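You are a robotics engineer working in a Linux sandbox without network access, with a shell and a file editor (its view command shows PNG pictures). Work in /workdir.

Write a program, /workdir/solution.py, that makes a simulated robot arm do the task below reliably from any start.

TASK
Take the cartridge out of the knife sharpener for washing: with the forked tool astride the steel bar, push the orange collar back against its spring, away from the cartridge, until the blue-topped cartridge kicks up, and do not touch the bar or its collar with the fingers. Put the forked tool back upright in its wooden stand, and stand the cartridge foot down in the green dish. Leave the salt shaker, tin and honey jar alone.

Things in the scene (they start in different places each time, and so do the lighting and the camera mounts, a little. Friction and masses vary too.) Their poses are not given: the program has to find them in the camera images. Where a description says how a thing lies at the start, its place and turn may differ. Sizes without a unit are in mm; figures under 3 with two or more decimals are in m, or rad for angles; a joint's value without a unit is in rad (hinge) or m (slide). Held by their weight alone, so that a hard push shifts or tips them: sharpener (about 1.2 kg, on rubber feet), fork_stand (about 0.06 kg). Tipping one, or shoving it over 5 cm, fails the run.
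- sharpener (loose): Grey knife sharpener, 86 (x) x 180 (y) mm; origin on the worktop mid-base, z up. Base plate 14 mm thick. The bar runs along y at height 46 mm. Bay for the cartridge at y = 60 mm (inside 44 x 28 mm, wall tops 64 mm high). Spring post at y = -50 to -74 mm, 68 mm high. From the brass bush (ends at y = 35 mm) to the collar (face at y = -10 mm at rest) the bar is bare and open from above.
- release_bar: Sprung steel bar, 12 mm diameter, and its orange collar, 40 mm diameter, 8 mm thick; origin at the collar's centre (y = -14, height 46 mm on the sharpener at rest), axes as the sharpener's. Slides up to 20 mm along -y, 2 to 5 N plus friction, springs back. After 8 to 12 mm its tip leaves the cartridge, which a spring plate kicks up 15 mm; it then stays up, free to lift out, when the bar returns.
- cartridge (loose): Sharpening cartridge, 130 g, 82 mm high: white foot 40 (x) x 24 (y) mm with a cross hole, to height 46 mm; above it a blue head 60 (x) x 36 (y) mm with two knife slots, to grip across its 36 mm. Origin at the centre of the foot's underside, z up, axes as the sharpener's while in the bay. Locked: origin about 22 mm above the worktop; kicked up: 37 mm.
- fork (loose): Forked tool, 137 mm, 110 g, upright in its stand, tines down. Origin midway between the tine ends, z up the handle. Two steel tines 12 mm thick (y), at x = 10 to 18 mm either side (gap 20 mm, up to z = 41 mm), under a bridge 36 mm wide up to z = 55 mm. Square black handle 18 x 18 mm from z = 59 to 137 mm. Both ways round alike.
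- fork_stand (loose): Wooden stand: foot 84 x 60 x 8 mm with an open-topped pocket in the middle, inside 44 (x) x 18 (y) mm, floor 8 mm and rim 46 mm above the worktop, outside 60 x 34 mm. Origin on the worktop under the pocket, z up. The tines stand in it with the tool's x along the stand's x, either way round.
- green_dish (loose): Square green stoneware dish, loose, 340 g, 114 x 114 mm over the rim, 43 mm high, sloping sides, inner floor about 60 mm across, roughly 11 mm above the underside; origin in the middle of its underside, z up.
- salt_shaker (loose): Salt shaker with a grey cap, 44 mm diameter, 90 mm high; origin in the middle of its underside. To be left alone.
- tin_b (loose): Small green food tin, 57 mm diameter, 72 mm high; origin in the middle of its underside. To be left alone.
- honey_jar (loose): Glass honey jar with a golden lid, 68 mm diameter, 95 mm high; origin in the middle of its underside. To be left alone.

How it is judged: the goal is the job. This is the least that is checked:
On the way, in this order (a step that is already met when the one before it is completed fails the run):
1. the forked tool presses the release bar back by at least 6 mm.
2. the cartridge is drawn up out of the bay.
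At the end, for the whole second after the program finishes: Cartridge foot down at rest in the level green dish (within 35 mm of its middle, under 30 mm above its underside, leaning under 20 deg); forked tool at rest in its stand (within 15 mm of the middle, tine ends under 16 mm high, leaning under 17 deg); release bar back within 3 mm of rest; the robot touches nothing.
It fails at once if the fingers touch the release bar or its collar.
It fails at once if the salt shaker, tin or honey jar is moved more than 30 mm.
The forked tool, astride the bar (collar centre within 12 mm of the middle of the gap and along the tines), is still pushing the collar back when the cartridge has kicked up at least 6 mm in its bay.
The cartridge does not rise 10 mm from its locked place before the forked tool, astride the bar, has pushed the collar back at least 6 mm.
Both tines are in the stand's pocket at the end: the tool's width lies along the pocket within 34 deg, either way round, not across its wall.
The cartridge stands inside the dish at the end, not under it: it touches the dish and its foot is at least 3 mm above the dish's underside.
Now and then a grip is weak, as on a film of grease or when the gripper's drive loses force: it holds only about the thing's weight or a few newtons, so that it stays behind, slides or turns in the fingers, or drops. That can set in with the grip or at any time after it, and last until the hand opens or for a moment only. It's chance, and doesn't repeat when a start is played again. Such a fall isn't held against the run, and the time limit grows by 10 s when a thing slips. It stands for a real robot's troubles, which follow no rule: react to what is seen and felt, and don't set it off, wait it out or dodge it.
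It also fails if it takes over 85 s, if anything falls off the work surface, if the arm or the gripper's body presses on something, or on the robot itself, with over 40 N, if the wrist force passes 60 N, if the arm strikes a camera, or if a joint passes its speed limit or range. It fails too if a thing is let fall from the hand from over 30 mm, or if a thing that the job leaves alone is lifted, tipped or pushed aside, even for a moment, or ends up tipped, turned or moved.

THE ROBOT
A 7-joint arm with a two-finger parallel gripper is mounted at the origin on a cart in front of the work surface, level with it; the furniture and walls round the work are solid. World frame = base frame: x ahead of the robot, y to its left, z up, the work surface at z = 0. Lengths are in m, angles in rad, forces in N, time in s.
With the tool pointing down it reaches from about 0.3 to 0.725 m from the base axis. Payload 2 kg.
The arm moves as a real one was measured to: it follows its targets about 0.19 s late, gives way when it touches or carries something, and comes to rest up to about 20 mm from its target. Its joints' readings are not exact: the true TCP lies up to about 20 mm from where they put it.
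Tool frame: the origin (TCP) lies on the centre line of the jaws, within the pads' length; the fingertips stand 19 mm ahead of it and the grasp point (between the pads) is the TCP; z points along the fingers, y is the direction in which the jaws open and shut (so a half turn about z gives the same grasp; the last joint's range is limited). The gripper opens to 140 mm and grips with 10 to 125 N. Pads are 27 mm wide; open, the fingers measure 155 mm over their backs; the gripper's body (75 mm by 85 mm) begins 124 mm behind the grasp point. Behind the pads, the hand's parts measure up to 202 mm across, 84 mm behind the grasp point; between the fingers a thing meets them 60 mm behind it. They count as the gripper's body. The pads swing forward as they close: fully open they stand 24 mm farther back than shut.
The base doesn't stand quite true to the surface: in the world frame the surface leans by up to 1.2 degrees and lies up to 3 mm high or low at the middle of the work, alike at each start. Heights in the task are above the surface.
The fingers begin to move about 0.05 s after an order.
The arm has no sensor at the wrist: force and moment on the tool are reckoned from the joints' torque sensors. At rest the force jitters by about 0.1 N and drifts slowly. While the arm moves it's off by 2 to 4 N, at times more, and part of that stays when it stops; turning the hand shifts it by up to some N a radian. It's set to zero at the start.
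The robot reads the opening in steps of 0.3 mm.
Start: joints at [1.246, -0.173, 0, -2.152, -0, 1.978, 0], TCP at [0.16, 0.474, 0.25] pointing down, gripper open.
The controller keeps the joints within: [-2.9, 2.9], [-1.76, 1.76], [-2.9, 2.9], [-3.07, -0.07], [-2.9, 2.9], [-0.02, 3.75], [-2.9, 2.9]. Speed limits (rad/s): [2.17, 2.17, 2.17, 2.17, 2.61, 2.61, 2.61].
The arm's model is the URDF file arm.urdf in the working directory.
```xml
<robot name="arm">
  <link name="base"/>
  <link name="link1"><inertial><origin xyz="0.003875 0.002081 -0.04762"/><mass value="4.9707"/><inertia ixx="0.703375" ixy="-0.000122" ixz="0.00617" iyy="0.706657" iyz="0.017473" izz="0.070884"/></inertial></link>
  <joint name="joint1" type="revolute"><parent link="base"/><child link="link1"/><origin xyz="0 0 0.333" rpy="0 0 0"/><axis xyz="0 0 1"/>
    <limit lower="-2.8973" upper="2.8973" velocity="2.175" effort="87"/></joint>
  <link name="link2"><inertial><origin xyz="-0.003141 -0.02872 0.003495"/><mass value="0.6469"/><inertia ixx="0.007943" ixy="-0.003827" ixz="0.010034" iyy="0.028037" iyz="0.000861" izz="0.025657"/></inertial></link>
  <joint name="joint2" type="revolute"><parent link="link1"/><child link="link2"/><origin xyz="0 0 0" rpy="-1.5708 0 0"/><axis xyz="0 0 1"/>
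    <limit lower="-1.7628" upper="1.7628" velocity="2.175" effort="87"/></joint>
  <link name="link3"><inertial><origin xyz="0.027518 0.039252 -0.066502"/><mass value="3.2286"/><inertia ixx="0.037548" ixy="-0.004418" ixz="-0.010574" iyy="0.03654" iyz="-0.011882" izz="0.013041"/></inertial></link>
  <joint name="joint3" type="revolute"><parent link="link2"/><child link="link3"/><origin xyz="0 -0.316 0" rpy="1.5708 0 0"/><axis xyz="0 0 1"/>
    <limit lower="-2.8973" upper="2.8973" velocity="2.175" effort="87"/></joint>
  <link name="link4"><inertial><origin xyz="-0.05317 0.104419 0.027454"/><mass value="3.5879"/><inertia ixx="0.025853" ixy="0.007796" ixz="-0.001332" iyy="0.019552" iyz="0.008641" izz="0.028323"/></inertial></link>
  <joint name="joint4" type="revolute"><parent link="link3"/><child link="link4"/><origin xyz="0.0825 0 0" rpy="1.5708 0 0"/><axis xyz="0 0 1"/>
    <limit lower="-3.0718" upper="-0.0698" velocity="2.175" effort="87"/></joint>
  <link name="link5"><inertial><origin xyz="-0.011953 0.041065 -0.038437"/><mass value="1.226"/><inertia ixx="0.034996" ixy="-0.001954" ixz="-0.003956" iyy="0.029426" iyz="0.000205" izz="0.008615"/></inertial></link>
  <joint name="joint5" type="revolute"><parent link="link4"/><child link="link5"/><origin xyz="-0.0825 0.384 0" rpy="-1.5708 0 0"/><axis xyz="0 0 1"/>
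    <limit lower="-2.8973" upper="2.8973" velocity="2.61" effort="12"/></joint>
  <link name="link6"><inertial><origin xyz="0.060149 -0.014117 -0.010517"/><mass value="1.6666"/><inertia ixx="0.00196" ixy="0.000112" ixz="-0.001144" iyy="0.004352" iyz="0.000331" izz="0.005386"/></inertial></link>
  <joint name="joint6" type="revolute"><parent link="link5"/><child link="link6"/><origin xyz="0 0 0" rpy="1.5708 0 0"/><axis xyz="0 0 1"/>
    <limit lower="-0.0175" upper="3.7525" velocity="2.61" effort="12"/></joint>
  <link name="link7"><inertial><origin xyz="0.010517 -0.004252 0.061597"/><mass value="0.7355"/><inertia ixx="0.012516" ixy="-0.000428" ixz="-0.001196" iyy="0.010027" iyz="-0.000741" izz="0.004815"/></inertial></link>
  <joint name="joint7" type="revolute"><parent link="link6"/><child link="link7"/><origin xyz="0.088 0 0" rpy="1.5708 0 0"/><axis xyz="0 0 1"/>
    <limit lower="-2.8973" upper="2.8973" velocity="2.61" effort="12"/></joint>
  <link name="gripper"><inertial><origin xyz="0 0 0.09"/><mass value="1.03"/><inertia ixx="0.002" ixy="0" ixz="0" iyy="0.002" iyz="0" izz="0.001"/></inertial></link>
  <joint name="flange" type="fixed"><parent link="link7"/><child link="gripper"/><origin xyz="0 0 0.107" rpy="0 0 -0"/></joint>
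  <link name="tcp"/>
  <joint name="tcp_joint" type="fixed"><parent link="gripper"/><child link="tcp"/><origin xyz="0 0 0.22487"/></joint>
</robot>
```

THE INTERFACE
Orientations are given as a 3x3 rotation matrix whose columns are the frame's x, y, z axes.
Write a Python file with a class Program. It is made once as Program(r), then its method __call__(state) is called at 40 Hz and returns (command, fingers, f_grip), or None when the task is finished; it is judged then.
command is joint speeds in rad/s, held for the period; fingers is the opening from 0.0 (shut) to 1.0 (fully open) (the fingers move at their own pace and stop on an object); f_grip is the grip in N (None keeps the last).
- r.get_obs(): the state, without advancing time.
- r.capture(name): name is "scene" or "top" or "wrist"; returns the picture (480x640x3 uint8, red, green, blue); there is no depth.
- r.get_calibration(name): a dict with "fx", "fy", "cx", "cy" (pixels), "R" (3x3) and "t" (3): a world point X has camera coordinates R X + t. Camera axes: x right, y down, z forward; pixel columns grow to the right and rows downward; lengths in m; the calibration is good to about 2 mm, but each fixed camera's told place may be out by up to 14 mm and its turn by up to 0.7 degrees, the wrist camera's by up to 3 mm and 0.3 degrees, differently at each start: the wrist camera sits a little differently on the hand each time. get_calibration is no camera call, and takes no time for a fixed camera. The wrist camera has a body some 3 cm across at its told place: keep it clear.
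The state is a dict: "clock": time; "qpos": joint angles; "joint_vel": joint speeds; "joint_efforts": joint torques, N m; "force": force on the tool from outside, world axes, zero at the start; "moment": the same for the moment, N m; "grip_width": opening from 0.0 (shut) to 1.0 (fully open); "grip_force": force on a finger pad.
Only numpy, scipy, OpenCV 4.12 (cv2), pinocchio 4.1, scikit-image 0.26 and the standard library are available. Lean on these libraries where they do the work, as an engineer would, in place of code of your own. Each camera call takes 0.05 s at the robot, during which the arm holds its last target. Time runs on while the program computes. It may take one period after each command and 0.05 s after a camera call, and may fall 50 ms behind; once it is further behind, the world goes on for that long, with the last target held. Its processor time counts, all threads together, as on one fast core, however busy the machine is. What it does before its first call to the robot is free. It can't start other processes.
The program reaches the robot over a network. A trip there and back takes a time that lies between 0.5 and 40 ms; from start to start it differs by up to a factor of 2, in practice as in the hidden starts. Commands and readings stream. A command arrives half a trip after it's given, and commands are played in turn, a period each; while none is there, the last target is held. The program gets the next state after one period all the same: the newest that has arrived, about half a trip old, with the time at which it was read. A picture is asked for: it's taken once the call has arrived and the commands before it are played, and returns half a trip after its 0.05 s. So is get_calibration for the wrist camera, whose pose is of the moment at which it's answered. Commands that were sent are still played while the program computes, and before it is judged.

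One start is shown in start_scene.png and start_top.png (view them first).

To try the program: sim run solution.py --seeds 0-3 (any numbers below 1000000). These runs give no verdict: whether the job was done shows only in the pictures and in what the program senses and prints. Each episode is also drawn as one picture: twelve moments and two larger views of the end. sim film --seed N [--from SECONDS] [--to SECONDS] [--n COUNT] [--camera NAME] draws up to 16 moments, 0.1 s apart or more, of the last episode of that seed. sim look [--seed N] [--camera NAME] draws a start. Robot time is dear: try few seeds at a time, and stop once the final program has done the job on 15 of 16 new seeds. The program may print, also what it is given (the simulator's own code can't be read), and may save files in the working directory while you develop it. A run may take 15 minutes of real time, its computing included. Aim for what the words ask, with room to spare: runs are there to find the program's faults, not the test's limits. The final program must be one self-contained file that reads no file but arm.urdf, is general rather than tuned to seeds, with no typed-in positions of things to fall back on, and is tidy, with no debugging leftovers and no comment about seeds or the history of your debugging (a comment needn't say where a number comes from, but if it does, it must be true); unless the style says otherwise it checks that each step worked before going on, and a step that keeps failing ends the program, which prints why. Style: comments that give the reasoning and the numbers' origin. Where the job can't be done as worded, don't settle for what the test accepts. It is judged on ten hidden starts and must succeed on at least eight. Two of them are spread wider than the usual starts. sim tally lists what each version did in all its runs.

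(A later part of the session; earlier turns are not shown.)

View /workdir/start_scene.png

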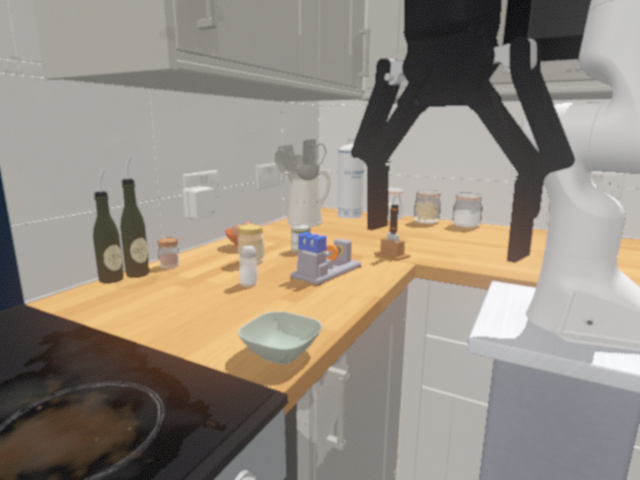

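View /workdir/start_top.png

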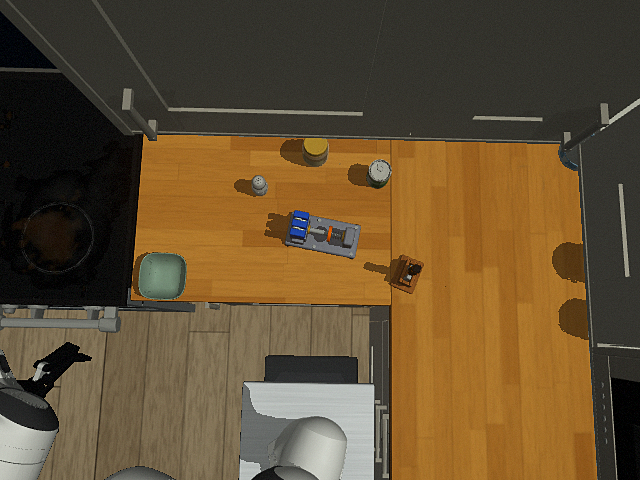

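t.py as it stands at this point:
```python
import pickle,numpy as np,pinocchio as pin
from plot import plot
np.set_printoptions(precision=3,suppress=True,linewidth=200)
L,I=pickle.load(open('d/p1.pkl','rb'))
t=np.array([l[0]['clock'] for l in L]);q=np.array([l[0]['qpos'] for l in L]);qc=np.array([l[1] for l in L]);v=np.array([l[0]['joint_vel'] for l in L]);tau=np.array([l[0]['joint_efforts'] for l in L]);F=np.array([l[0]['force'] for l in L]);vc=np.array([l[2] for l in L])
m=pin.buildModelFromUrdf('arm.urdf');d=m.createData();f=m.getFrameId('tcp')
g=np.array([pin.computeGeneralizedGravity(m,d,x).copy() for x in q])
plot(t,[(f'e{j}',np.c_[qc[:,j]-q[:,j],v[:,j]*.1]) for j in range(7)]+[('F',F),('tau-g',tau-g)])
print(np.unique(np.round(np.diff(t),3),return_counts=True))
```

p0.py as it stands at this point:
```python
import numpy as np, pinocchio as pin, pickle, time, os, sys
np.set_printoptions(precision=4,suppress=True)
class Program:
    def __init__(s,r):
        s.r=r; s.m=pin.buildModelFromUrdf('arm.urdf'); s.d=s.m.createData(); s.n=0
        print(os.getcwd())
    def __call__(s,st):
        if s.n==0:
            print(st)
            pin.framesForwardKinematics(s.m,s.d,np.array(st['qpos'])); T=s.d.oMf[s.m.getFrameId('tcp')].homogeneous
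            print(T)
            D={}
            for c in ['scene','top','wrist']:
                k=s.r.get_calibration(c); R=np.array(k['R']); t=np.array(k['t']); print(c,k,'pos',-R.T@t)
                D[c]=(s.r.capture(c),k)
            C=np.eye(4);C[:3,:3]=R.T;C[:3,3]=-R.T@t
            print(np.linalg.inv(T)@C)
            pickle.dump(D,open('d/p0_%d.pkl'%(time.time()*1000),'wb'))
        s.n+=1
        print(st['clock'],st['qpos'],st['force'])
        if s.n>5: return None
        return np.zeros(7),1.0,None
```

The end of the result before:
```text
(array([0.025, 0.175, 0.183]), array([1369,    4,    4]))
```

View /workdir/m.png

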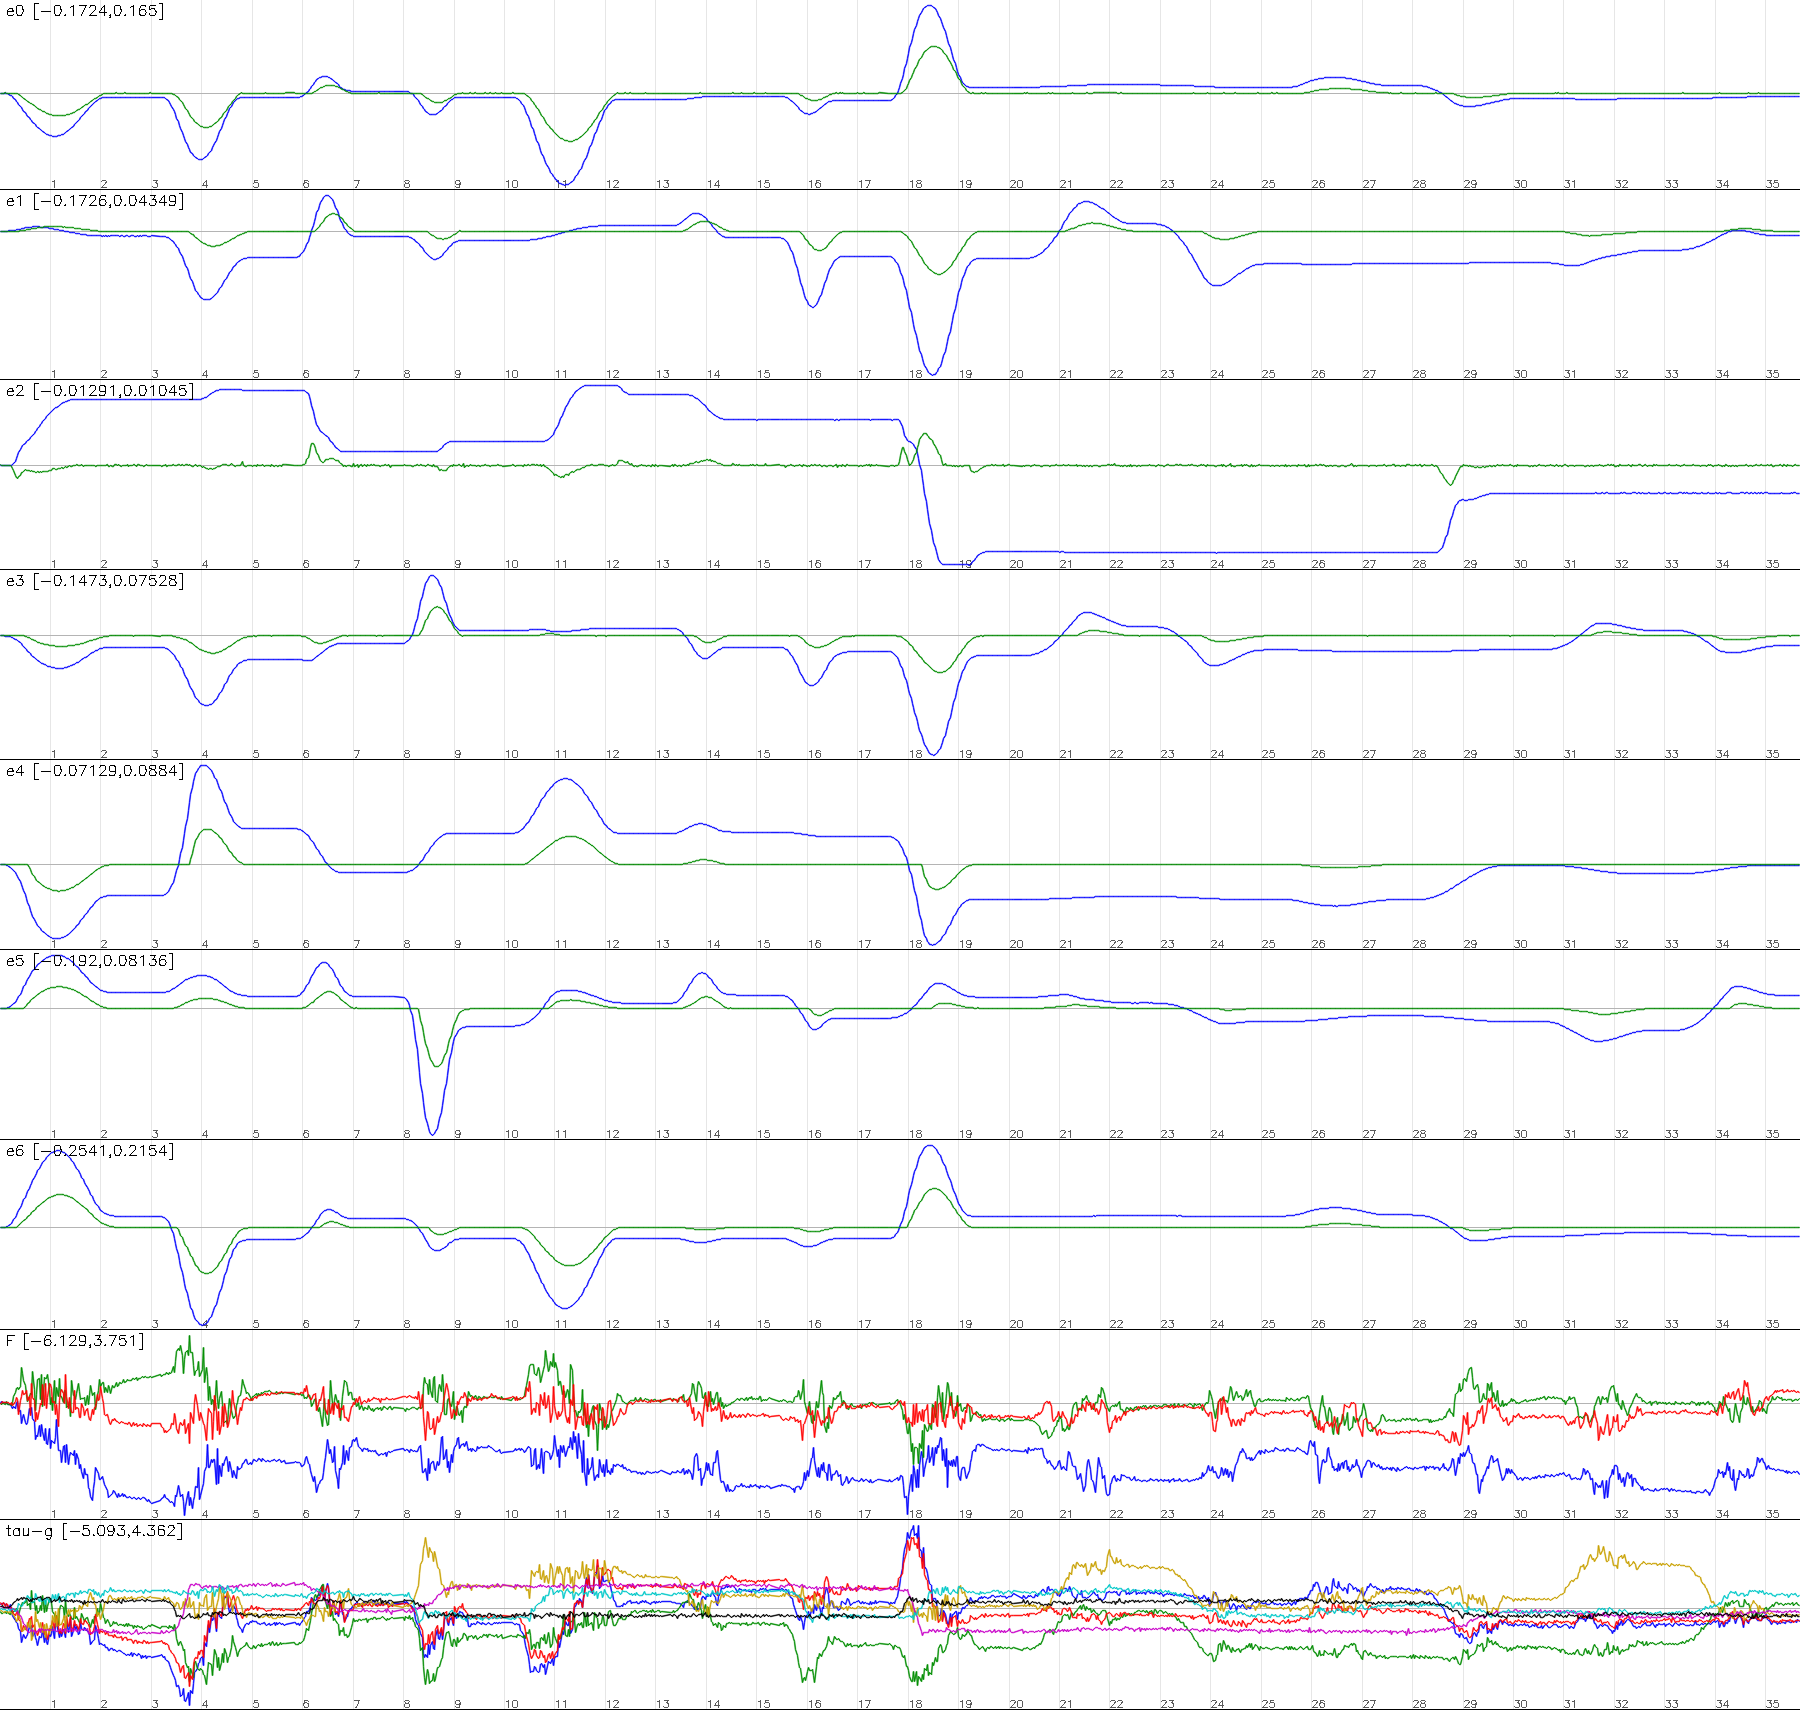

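```bash
cd /workdir; cat >> t.py <<'E'
from scipy.optimize import least_squares
from scipy.signal import savgol_filter
a=savgol_filter(v,7,2,deriv=1,delta=.025,axis=0)
dyn=np.array([pin.rnea(m,d,q[i],v[i],a[i]).copy() for i in range(len(q))])-g
for fr in ['gripper','tcp']:
  J=np.array([pin.computeFrameJacobian(m,d,x,m.getFrameId(fr),pin.LOCAL_WORLD_ALIGNED).copy() for x in q])
  A=np.einsum('nki,nkj->nij',J[:,:3],J[:,:3]);B=np.einsum('nki,nkj->nij',J[:,3:],J[:,3:])
  for lag in [0,1,2,3]:
    e=np.roll(qc,lag,0)-q
    mv=np.abs(v)>.015; mv[:5]=0
    def res(p):
        K=np.diag(p[:7])+p[7]*A+p[8]*B; D=np.diag(p[9:16])+p[16]*A+p[17]*B
        return np.einsum('nij,nj->ni',K,e)-np.einsum('nij,nj->ni',D,v)-dyn-p[18:25]*np.sign(v)-p[25:32]-p[32:39]*a
    p0=np.r_[40,30,50,25,35,25,10,400,15,4,6,5,5,3,2,1,37,2,np.ones(7)*.5,np.zeros(14)]
    r=least_squares(lambda p:np.r_[res(p)[mv],(p[:7]-p0[:7])*10],p0,loss='soft_l1',f_scale=.2)
    print(fr,lag,r.cost,r.x[:9],r.x[9:18],'\n  fr',r.x[18:25],r.x[25:32],r.x[32:])
    if fr=='gripper' and lag==1:
        p=r.x.copy();p[18:32]=0; rr=res(p)
plot(t,[(f'fr{j}',np.c_[rr[:,j],(tau-g-dyn)[:,j],np.clip(v[:,j]*10,-.3,.3)]) for j in range(7)])
E
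python3 t.py
```

View /workdir/m.png

```text
(array([0.025, 0.175, 0.183]), array([1369,    4,    4]))
gripper 0 15.865459414633067 [ 39.998  29.998  50.     24.997  35.     24.998   9.999 238.085   7.281] [ 8.745  8.867 20.235  6.963  5.852  4.142  1.873 30.173  1.41 ] 
  fr [0.698 0.837 0.521 0.751 1.112 0.585 0.354] [-0.106 -0.81   0.22   0.17  -0.    -0.051  0.014] [ 0.606  0.551 -0.363  0.513  0.353  0.299  0.171]
gripper 1 10.752050678741124 [ 39.999  29.999  50.     24.998  35.     24.999  10.    283.914  10.325] [ 7.486  8.561 14.865  6.493  5.061  3.577  1.664 32.669  1.739] 
  fr [0.716 0.876 0.565 0.81  1.133 0.598 0.373] [-0.103 -0.895  0.144  0.24   0.009 -0.026  0.013] [ 0.422  0.444 -0.28   0.378  0.253  0.2    0.127]
gripper 2 8.1739310017762 [ 39.999  30.     50.     24.999  35.     24.999  10.    323.084  13.203] [ 6.21   8.204  8.526  5.994  4.253  2.99   1.447 32.283  1.895] 
  fr [0.71  0.903 0.606 0.852 1.151 0.614 0.39 ] [-0.094 -0.969  0.062  0.301  0.02  -0.003  0.012] [ 0.198  0.289 -0.485  0.215  0.168  0.11   0.081]
gripper 3 9.01621690471311 [ 39.999  30.     50.     24.999  35.     24.999  10.    340.589  15.39 ] [ 5.01   7.756  4.765  5.448  3.434  2.4    1.219 27.617  1.829] 
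  fr [0.68  0.898 0.553 0.857 1.162 0.628 0.403] [-0.089 -1.006 -0.024  0.335  0.029  0.014  0.01 ] [-0.073  0.064 -1.053  0.023  0.092  0.032  0.035]
tcp 0 28.01675840277564 [39.999 29.997 50.    24.995 35.    24.998  9.999 88.158  2.737] [  7.24    7.605 -12.555   6.428   6.152   4.331   1.785  11.911   0.736] 
  fr [0.531 0.502 0.456 0.477 1.102 0.648 0.312] [-0.013 -0.595 -0.087  0.024 -0.046 -0.105 -0.006] [-0.033 -0.078 -2.729  0.318  0.255  0.344  0.154]
tcp 1 25.47627729168467 [40.    29.997 50.    24.995 35.    24.999 10.    95.266  3.721] [  6.257   7.083 -13.255   5.991   5.381   3.79    1.56   11.197   0.848] 
  fr [0.513 0.494 0.43  0.474 1.113 0.655 0.313] [-0.007 -0.608 -0.112  0.04  -0.04  -0.1   -0.007] [-0.229 -0.231 -2.913  0.195  0.16   0.245  0.111]
tcp 2 24.164536151459796 [40.    29.998 50.    24.995 35.    24.999 10.    99.227  4.545] [  5.275   6.534 -13.107   5.525   4.569   3.229   1.33    9.699   0.881] 
  fr [0.497 0.486 0.379 0.464 1.12  0.659 0.314] [-0.    -0.615 -0.136  0.049 -0.032 -0.095 -0.008] [-0.419 -0.385 -3.152  0.067  0.075  0.153  0.07 ]
tcp 3 23.86523540550986 [40.    29.998 50.    24.995 35.    24.999  9.999 99.705  4.999] [  4.304   5.944 -12.16    5.032   3.722   2.652   1.096   7.574   0.818] 
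  fr [0.483 0.478 0.314 0.449 1.12  0.659 0.314] [ 0.005 -0.614 -0.153  0.049 -0.024 -0.092 -0.008] [-0.597 -0.537 -3.402 -0.062 -0.003  0.071  0.034]
```

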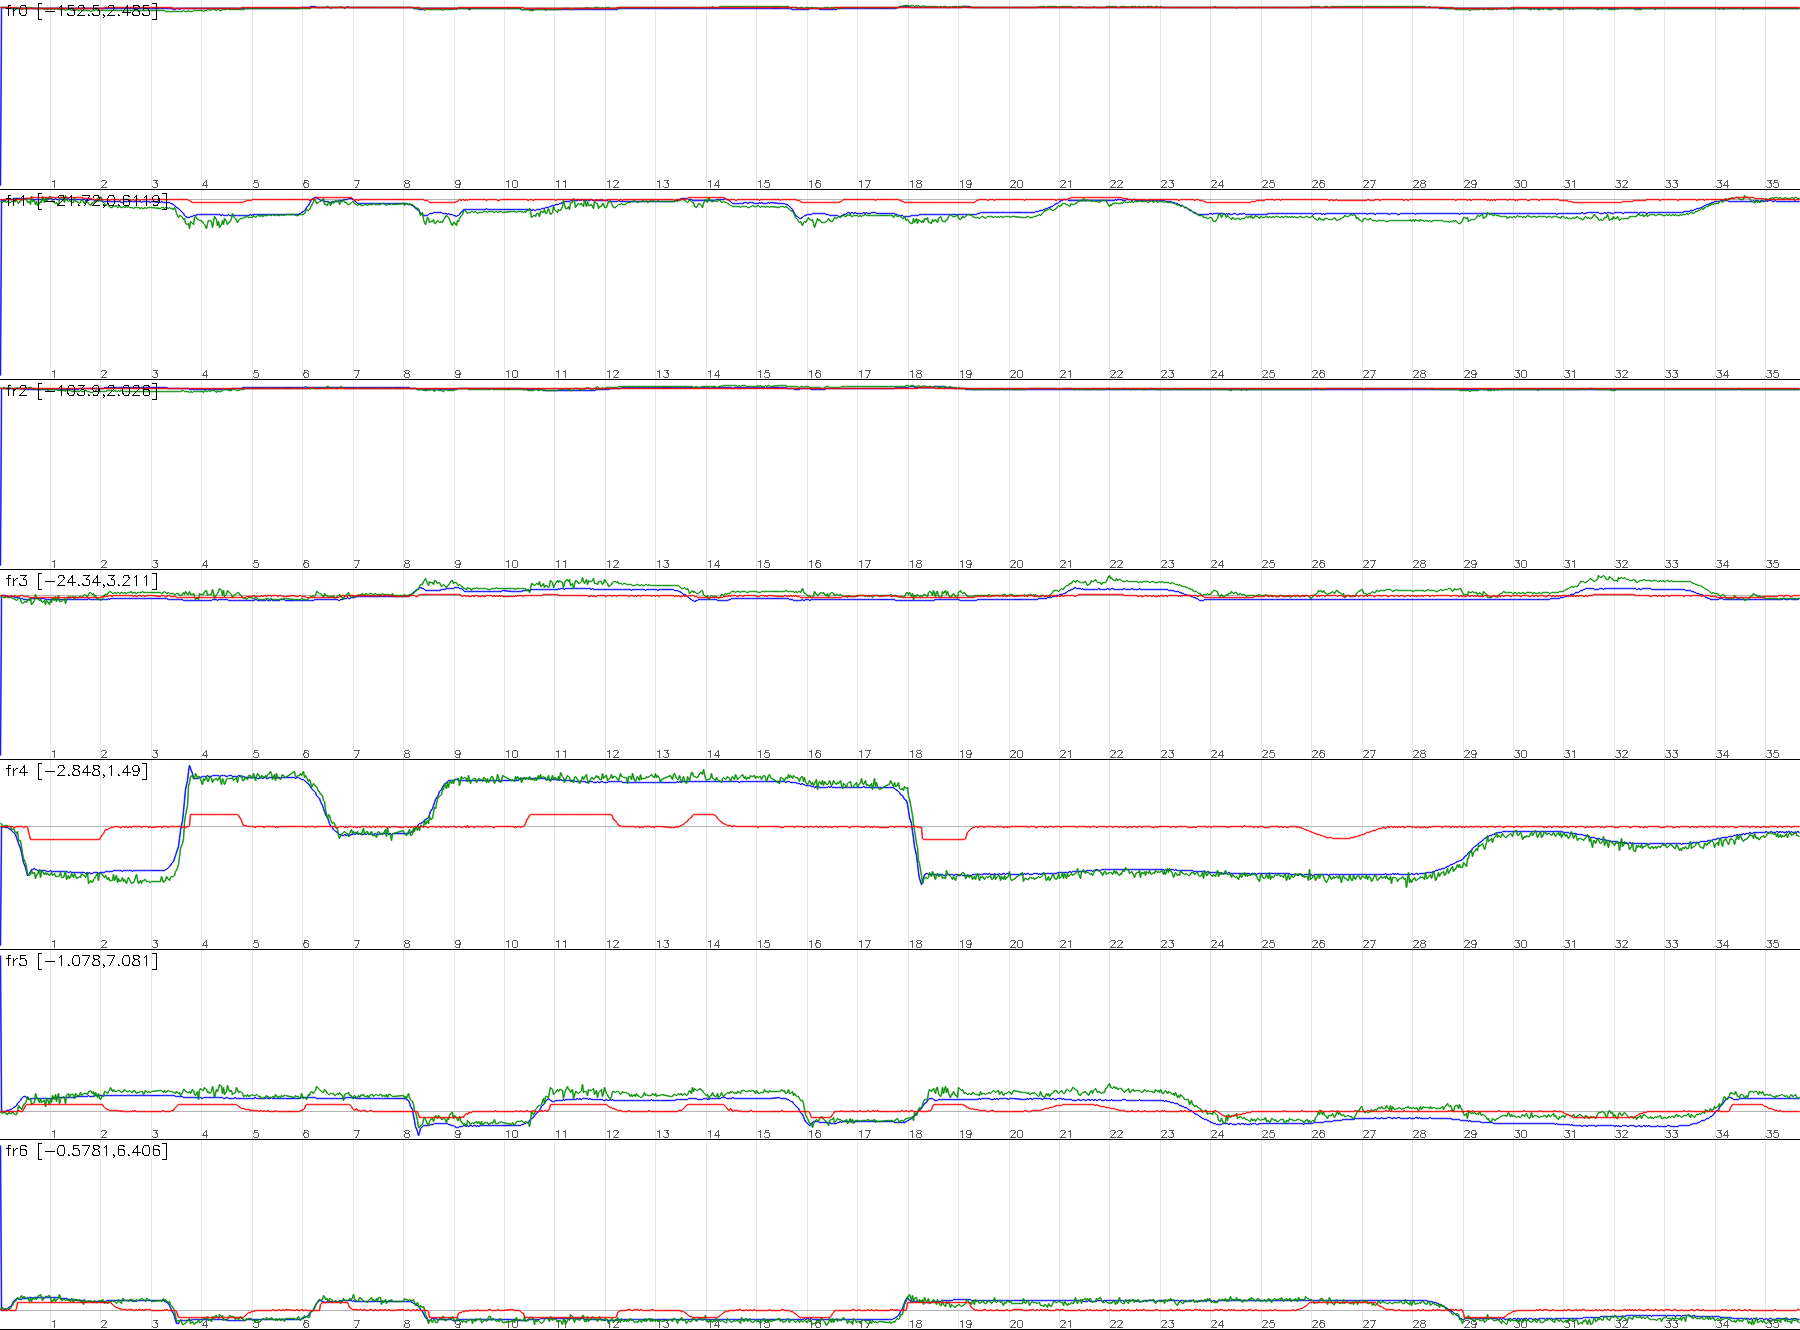

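```bash
cd /workdir; python3 -c "
import pickle,cv2,numpy as np
L,I=pickle.load(open('d/p1.pkl','rb'))
def z(i,x,y,w,h,f): return cv2.resize(I[i][1][y:y+h,x:x+w,::-1],None,fx=f,fy=f,interpolation=cv2.INTER_CUBIC)
cv2.imwrite('m.png',np.vstack([np.hstack([z(2,100,160,240,160,5),z(5,210,150,100,160,5)]),np.hstack([z(2,400,140,160,160,5),z(6,220,180,90,160,5),z(7,250,220,90,160,5)])]))"
```

View /workdir/m.png

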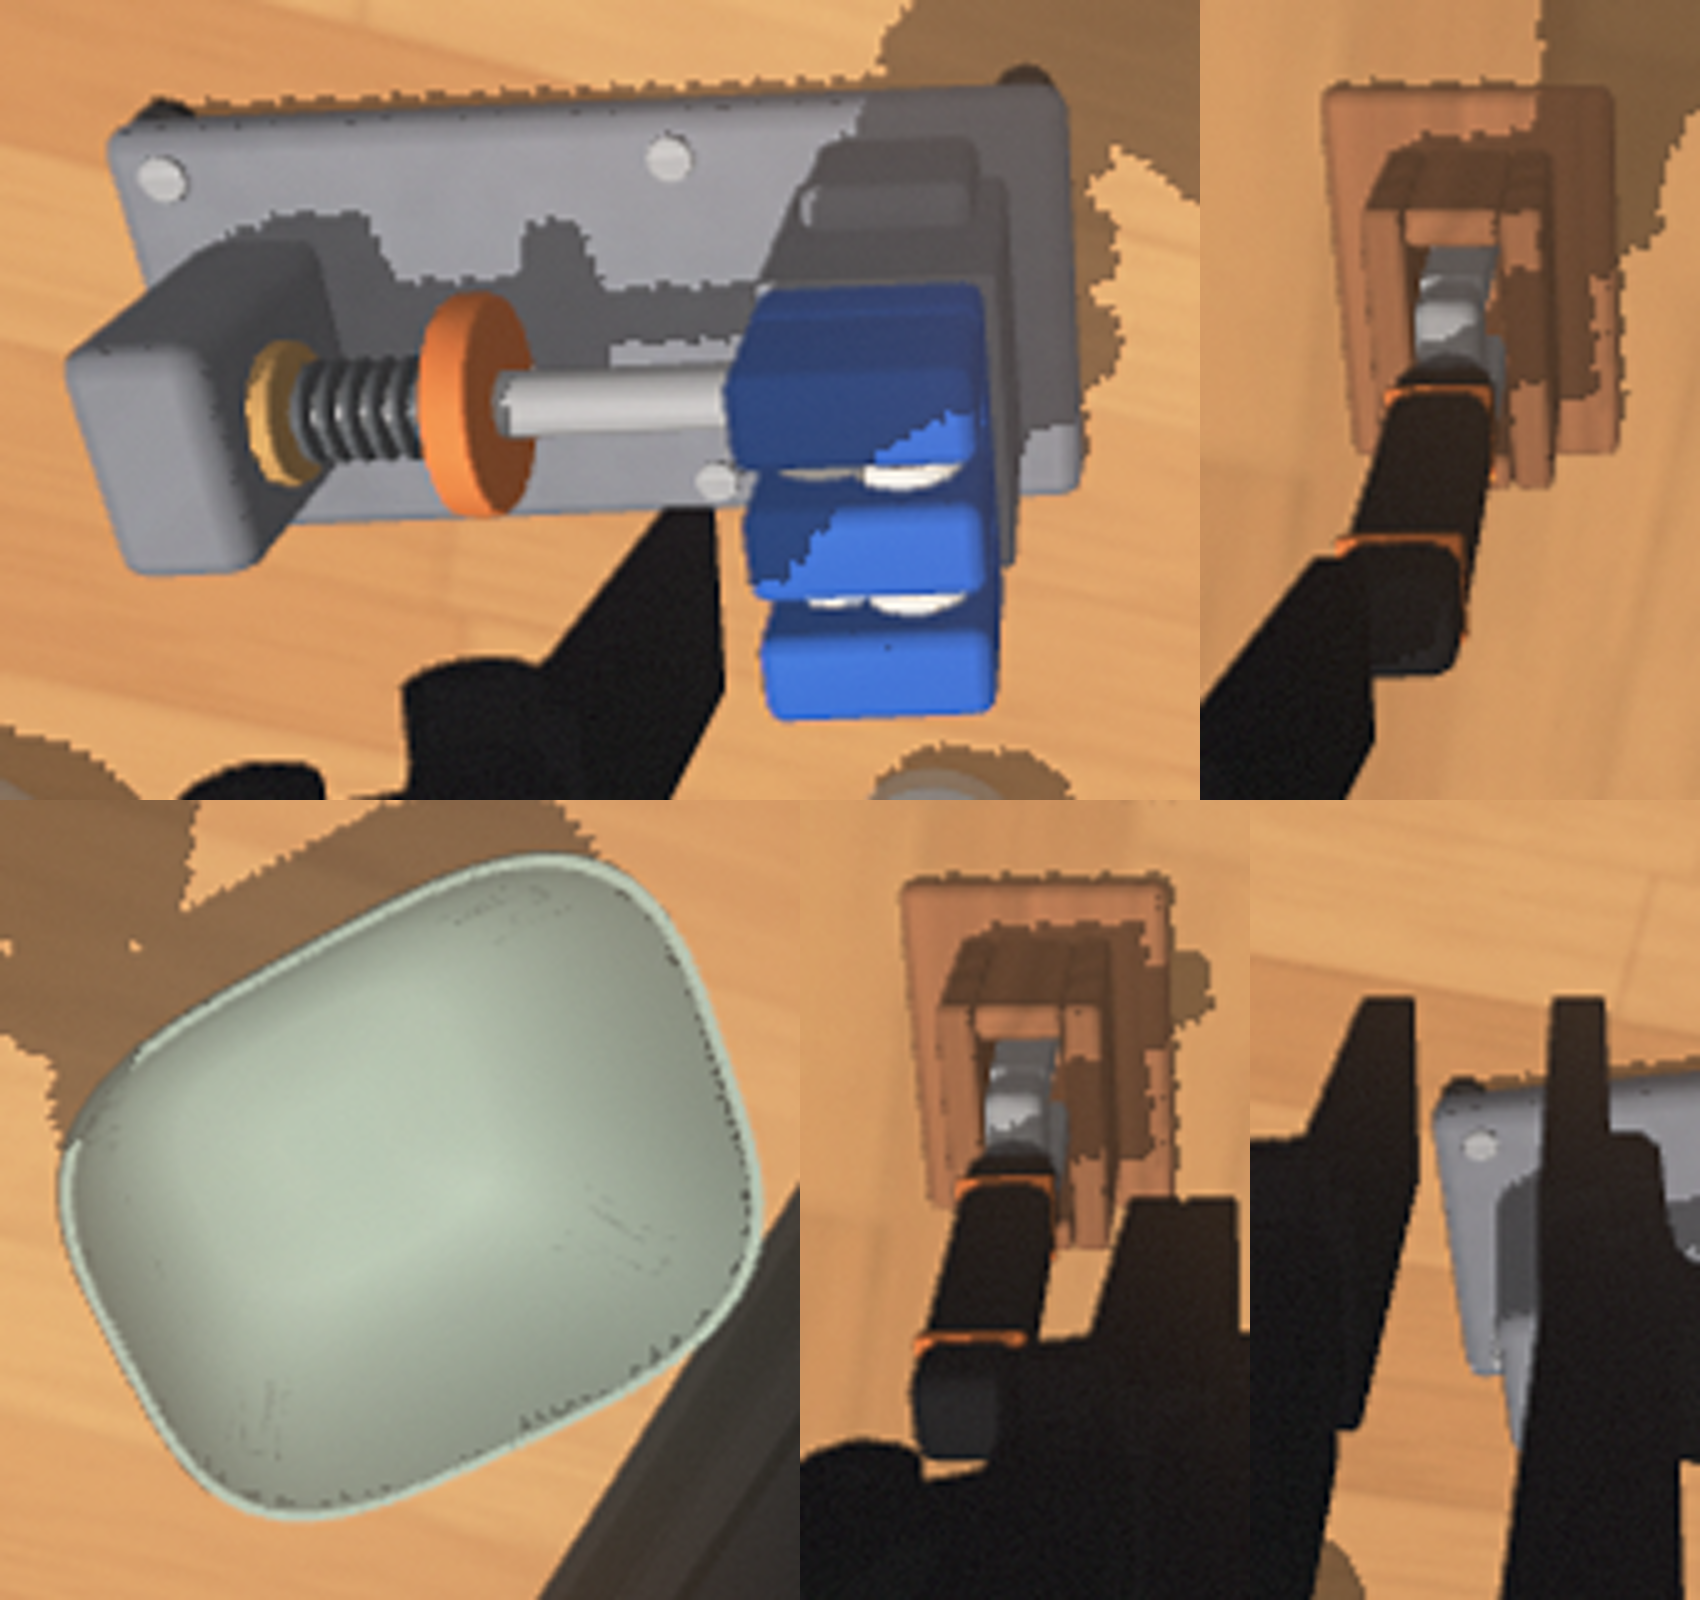

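```bash
cd /workdir; rm d/p0*; cat > p0.py <<'E'
import numpy as np, pickle, time
class Program:
    def __init__(s,r): s.r=r
    def __call__(s,st):
        D={c:(s.r.capture(c),s.r.get_calibration(c)) for c in ['scene','top','wrist']}
        fn='d/p0_%d.pkl'%(time.time()*1e6); print(fn); pickle.dump(D,open(fn,'wb'))
E
sim run p0.py --seeds 0-29 > o.txt; python3 - <<'E'
import re,os,pickle,cv2,numpy as np
for s,f in re.findall(r'seed (\d+): ran.*?(d/p0_\d+.pkl)',open('o.txt').read(),re.S): os.rename(f,f'd/start_{s}.pkl')
I=[pickle.load(open(f'd/start_{s}.pkl','rb'))['top'][0][110:330,100:500,::-1] for s in range(30)]
cv2.imwrite('m.png',np.vstack([np.hstack(I[i:i+5]) for i in range(0,30,5)]))
E
```

View /workdir/m.png

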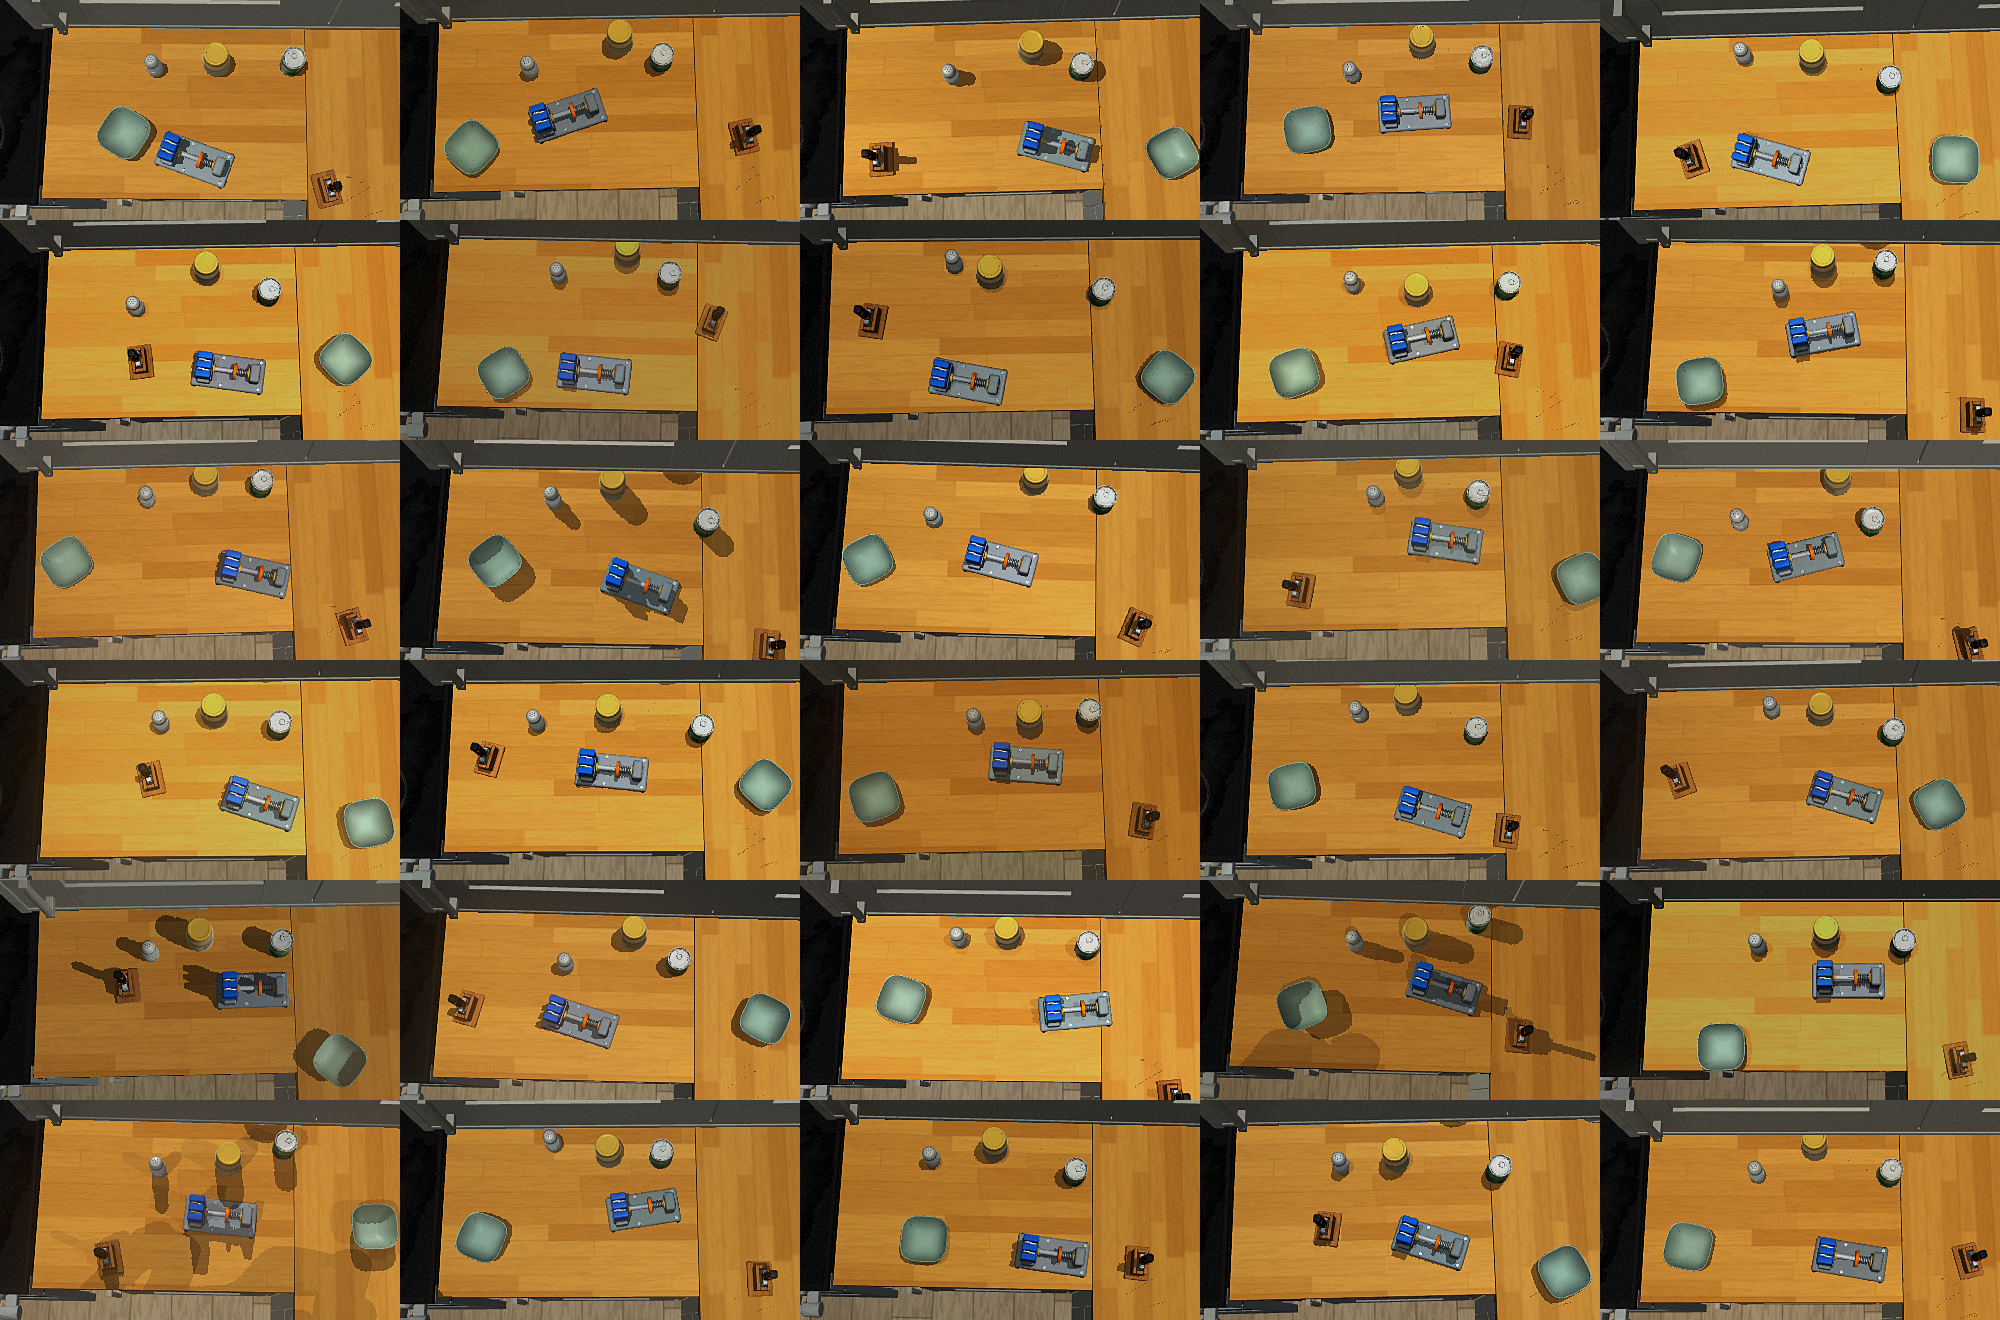

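```bash
cd /workdir; cat > t.py <<'E'
import pickle,cv2,numpy as np
def feats(I):
    f=cv2.GaussianBlur(I.astype(np.float32),(0,0),.7)+4; L=np.log(f)
    a=(L[...,0]-L[...,1]); b=L[...,1]-L[...,2]
    h=(f[...,1]-f[...,2])/np.maximum(f[...,0]-f[...,2],8)
    g=lambda x,lo,hi:cv2.applyColorMap((np.clip((x-lo)/(hi-lo),0,1)*255).astype(np.uint8),cv2.COLORMAP_TURBO)
    return np.hstack([I[...,::-1],g(a,-.3,.8),g(b,-.3,1.5),g(h,0.2,.9)])
rows=[feats(pickle.load(open(f'd/start_{s}.pkl','rb'))['top'][0][120:330,100:540]) for s in (4,17,20,23,24,25)]
L,I=pickle.load(open('d/p1.pkl','rb'))
rows+=[feats(I[2][1][120:330,100:540]),feats(I[5][1][120:330,100:540])]
cv2.imwrite('m.png',np.vstack(rows))
E
python3 t.py
```

View /workdir/m.png

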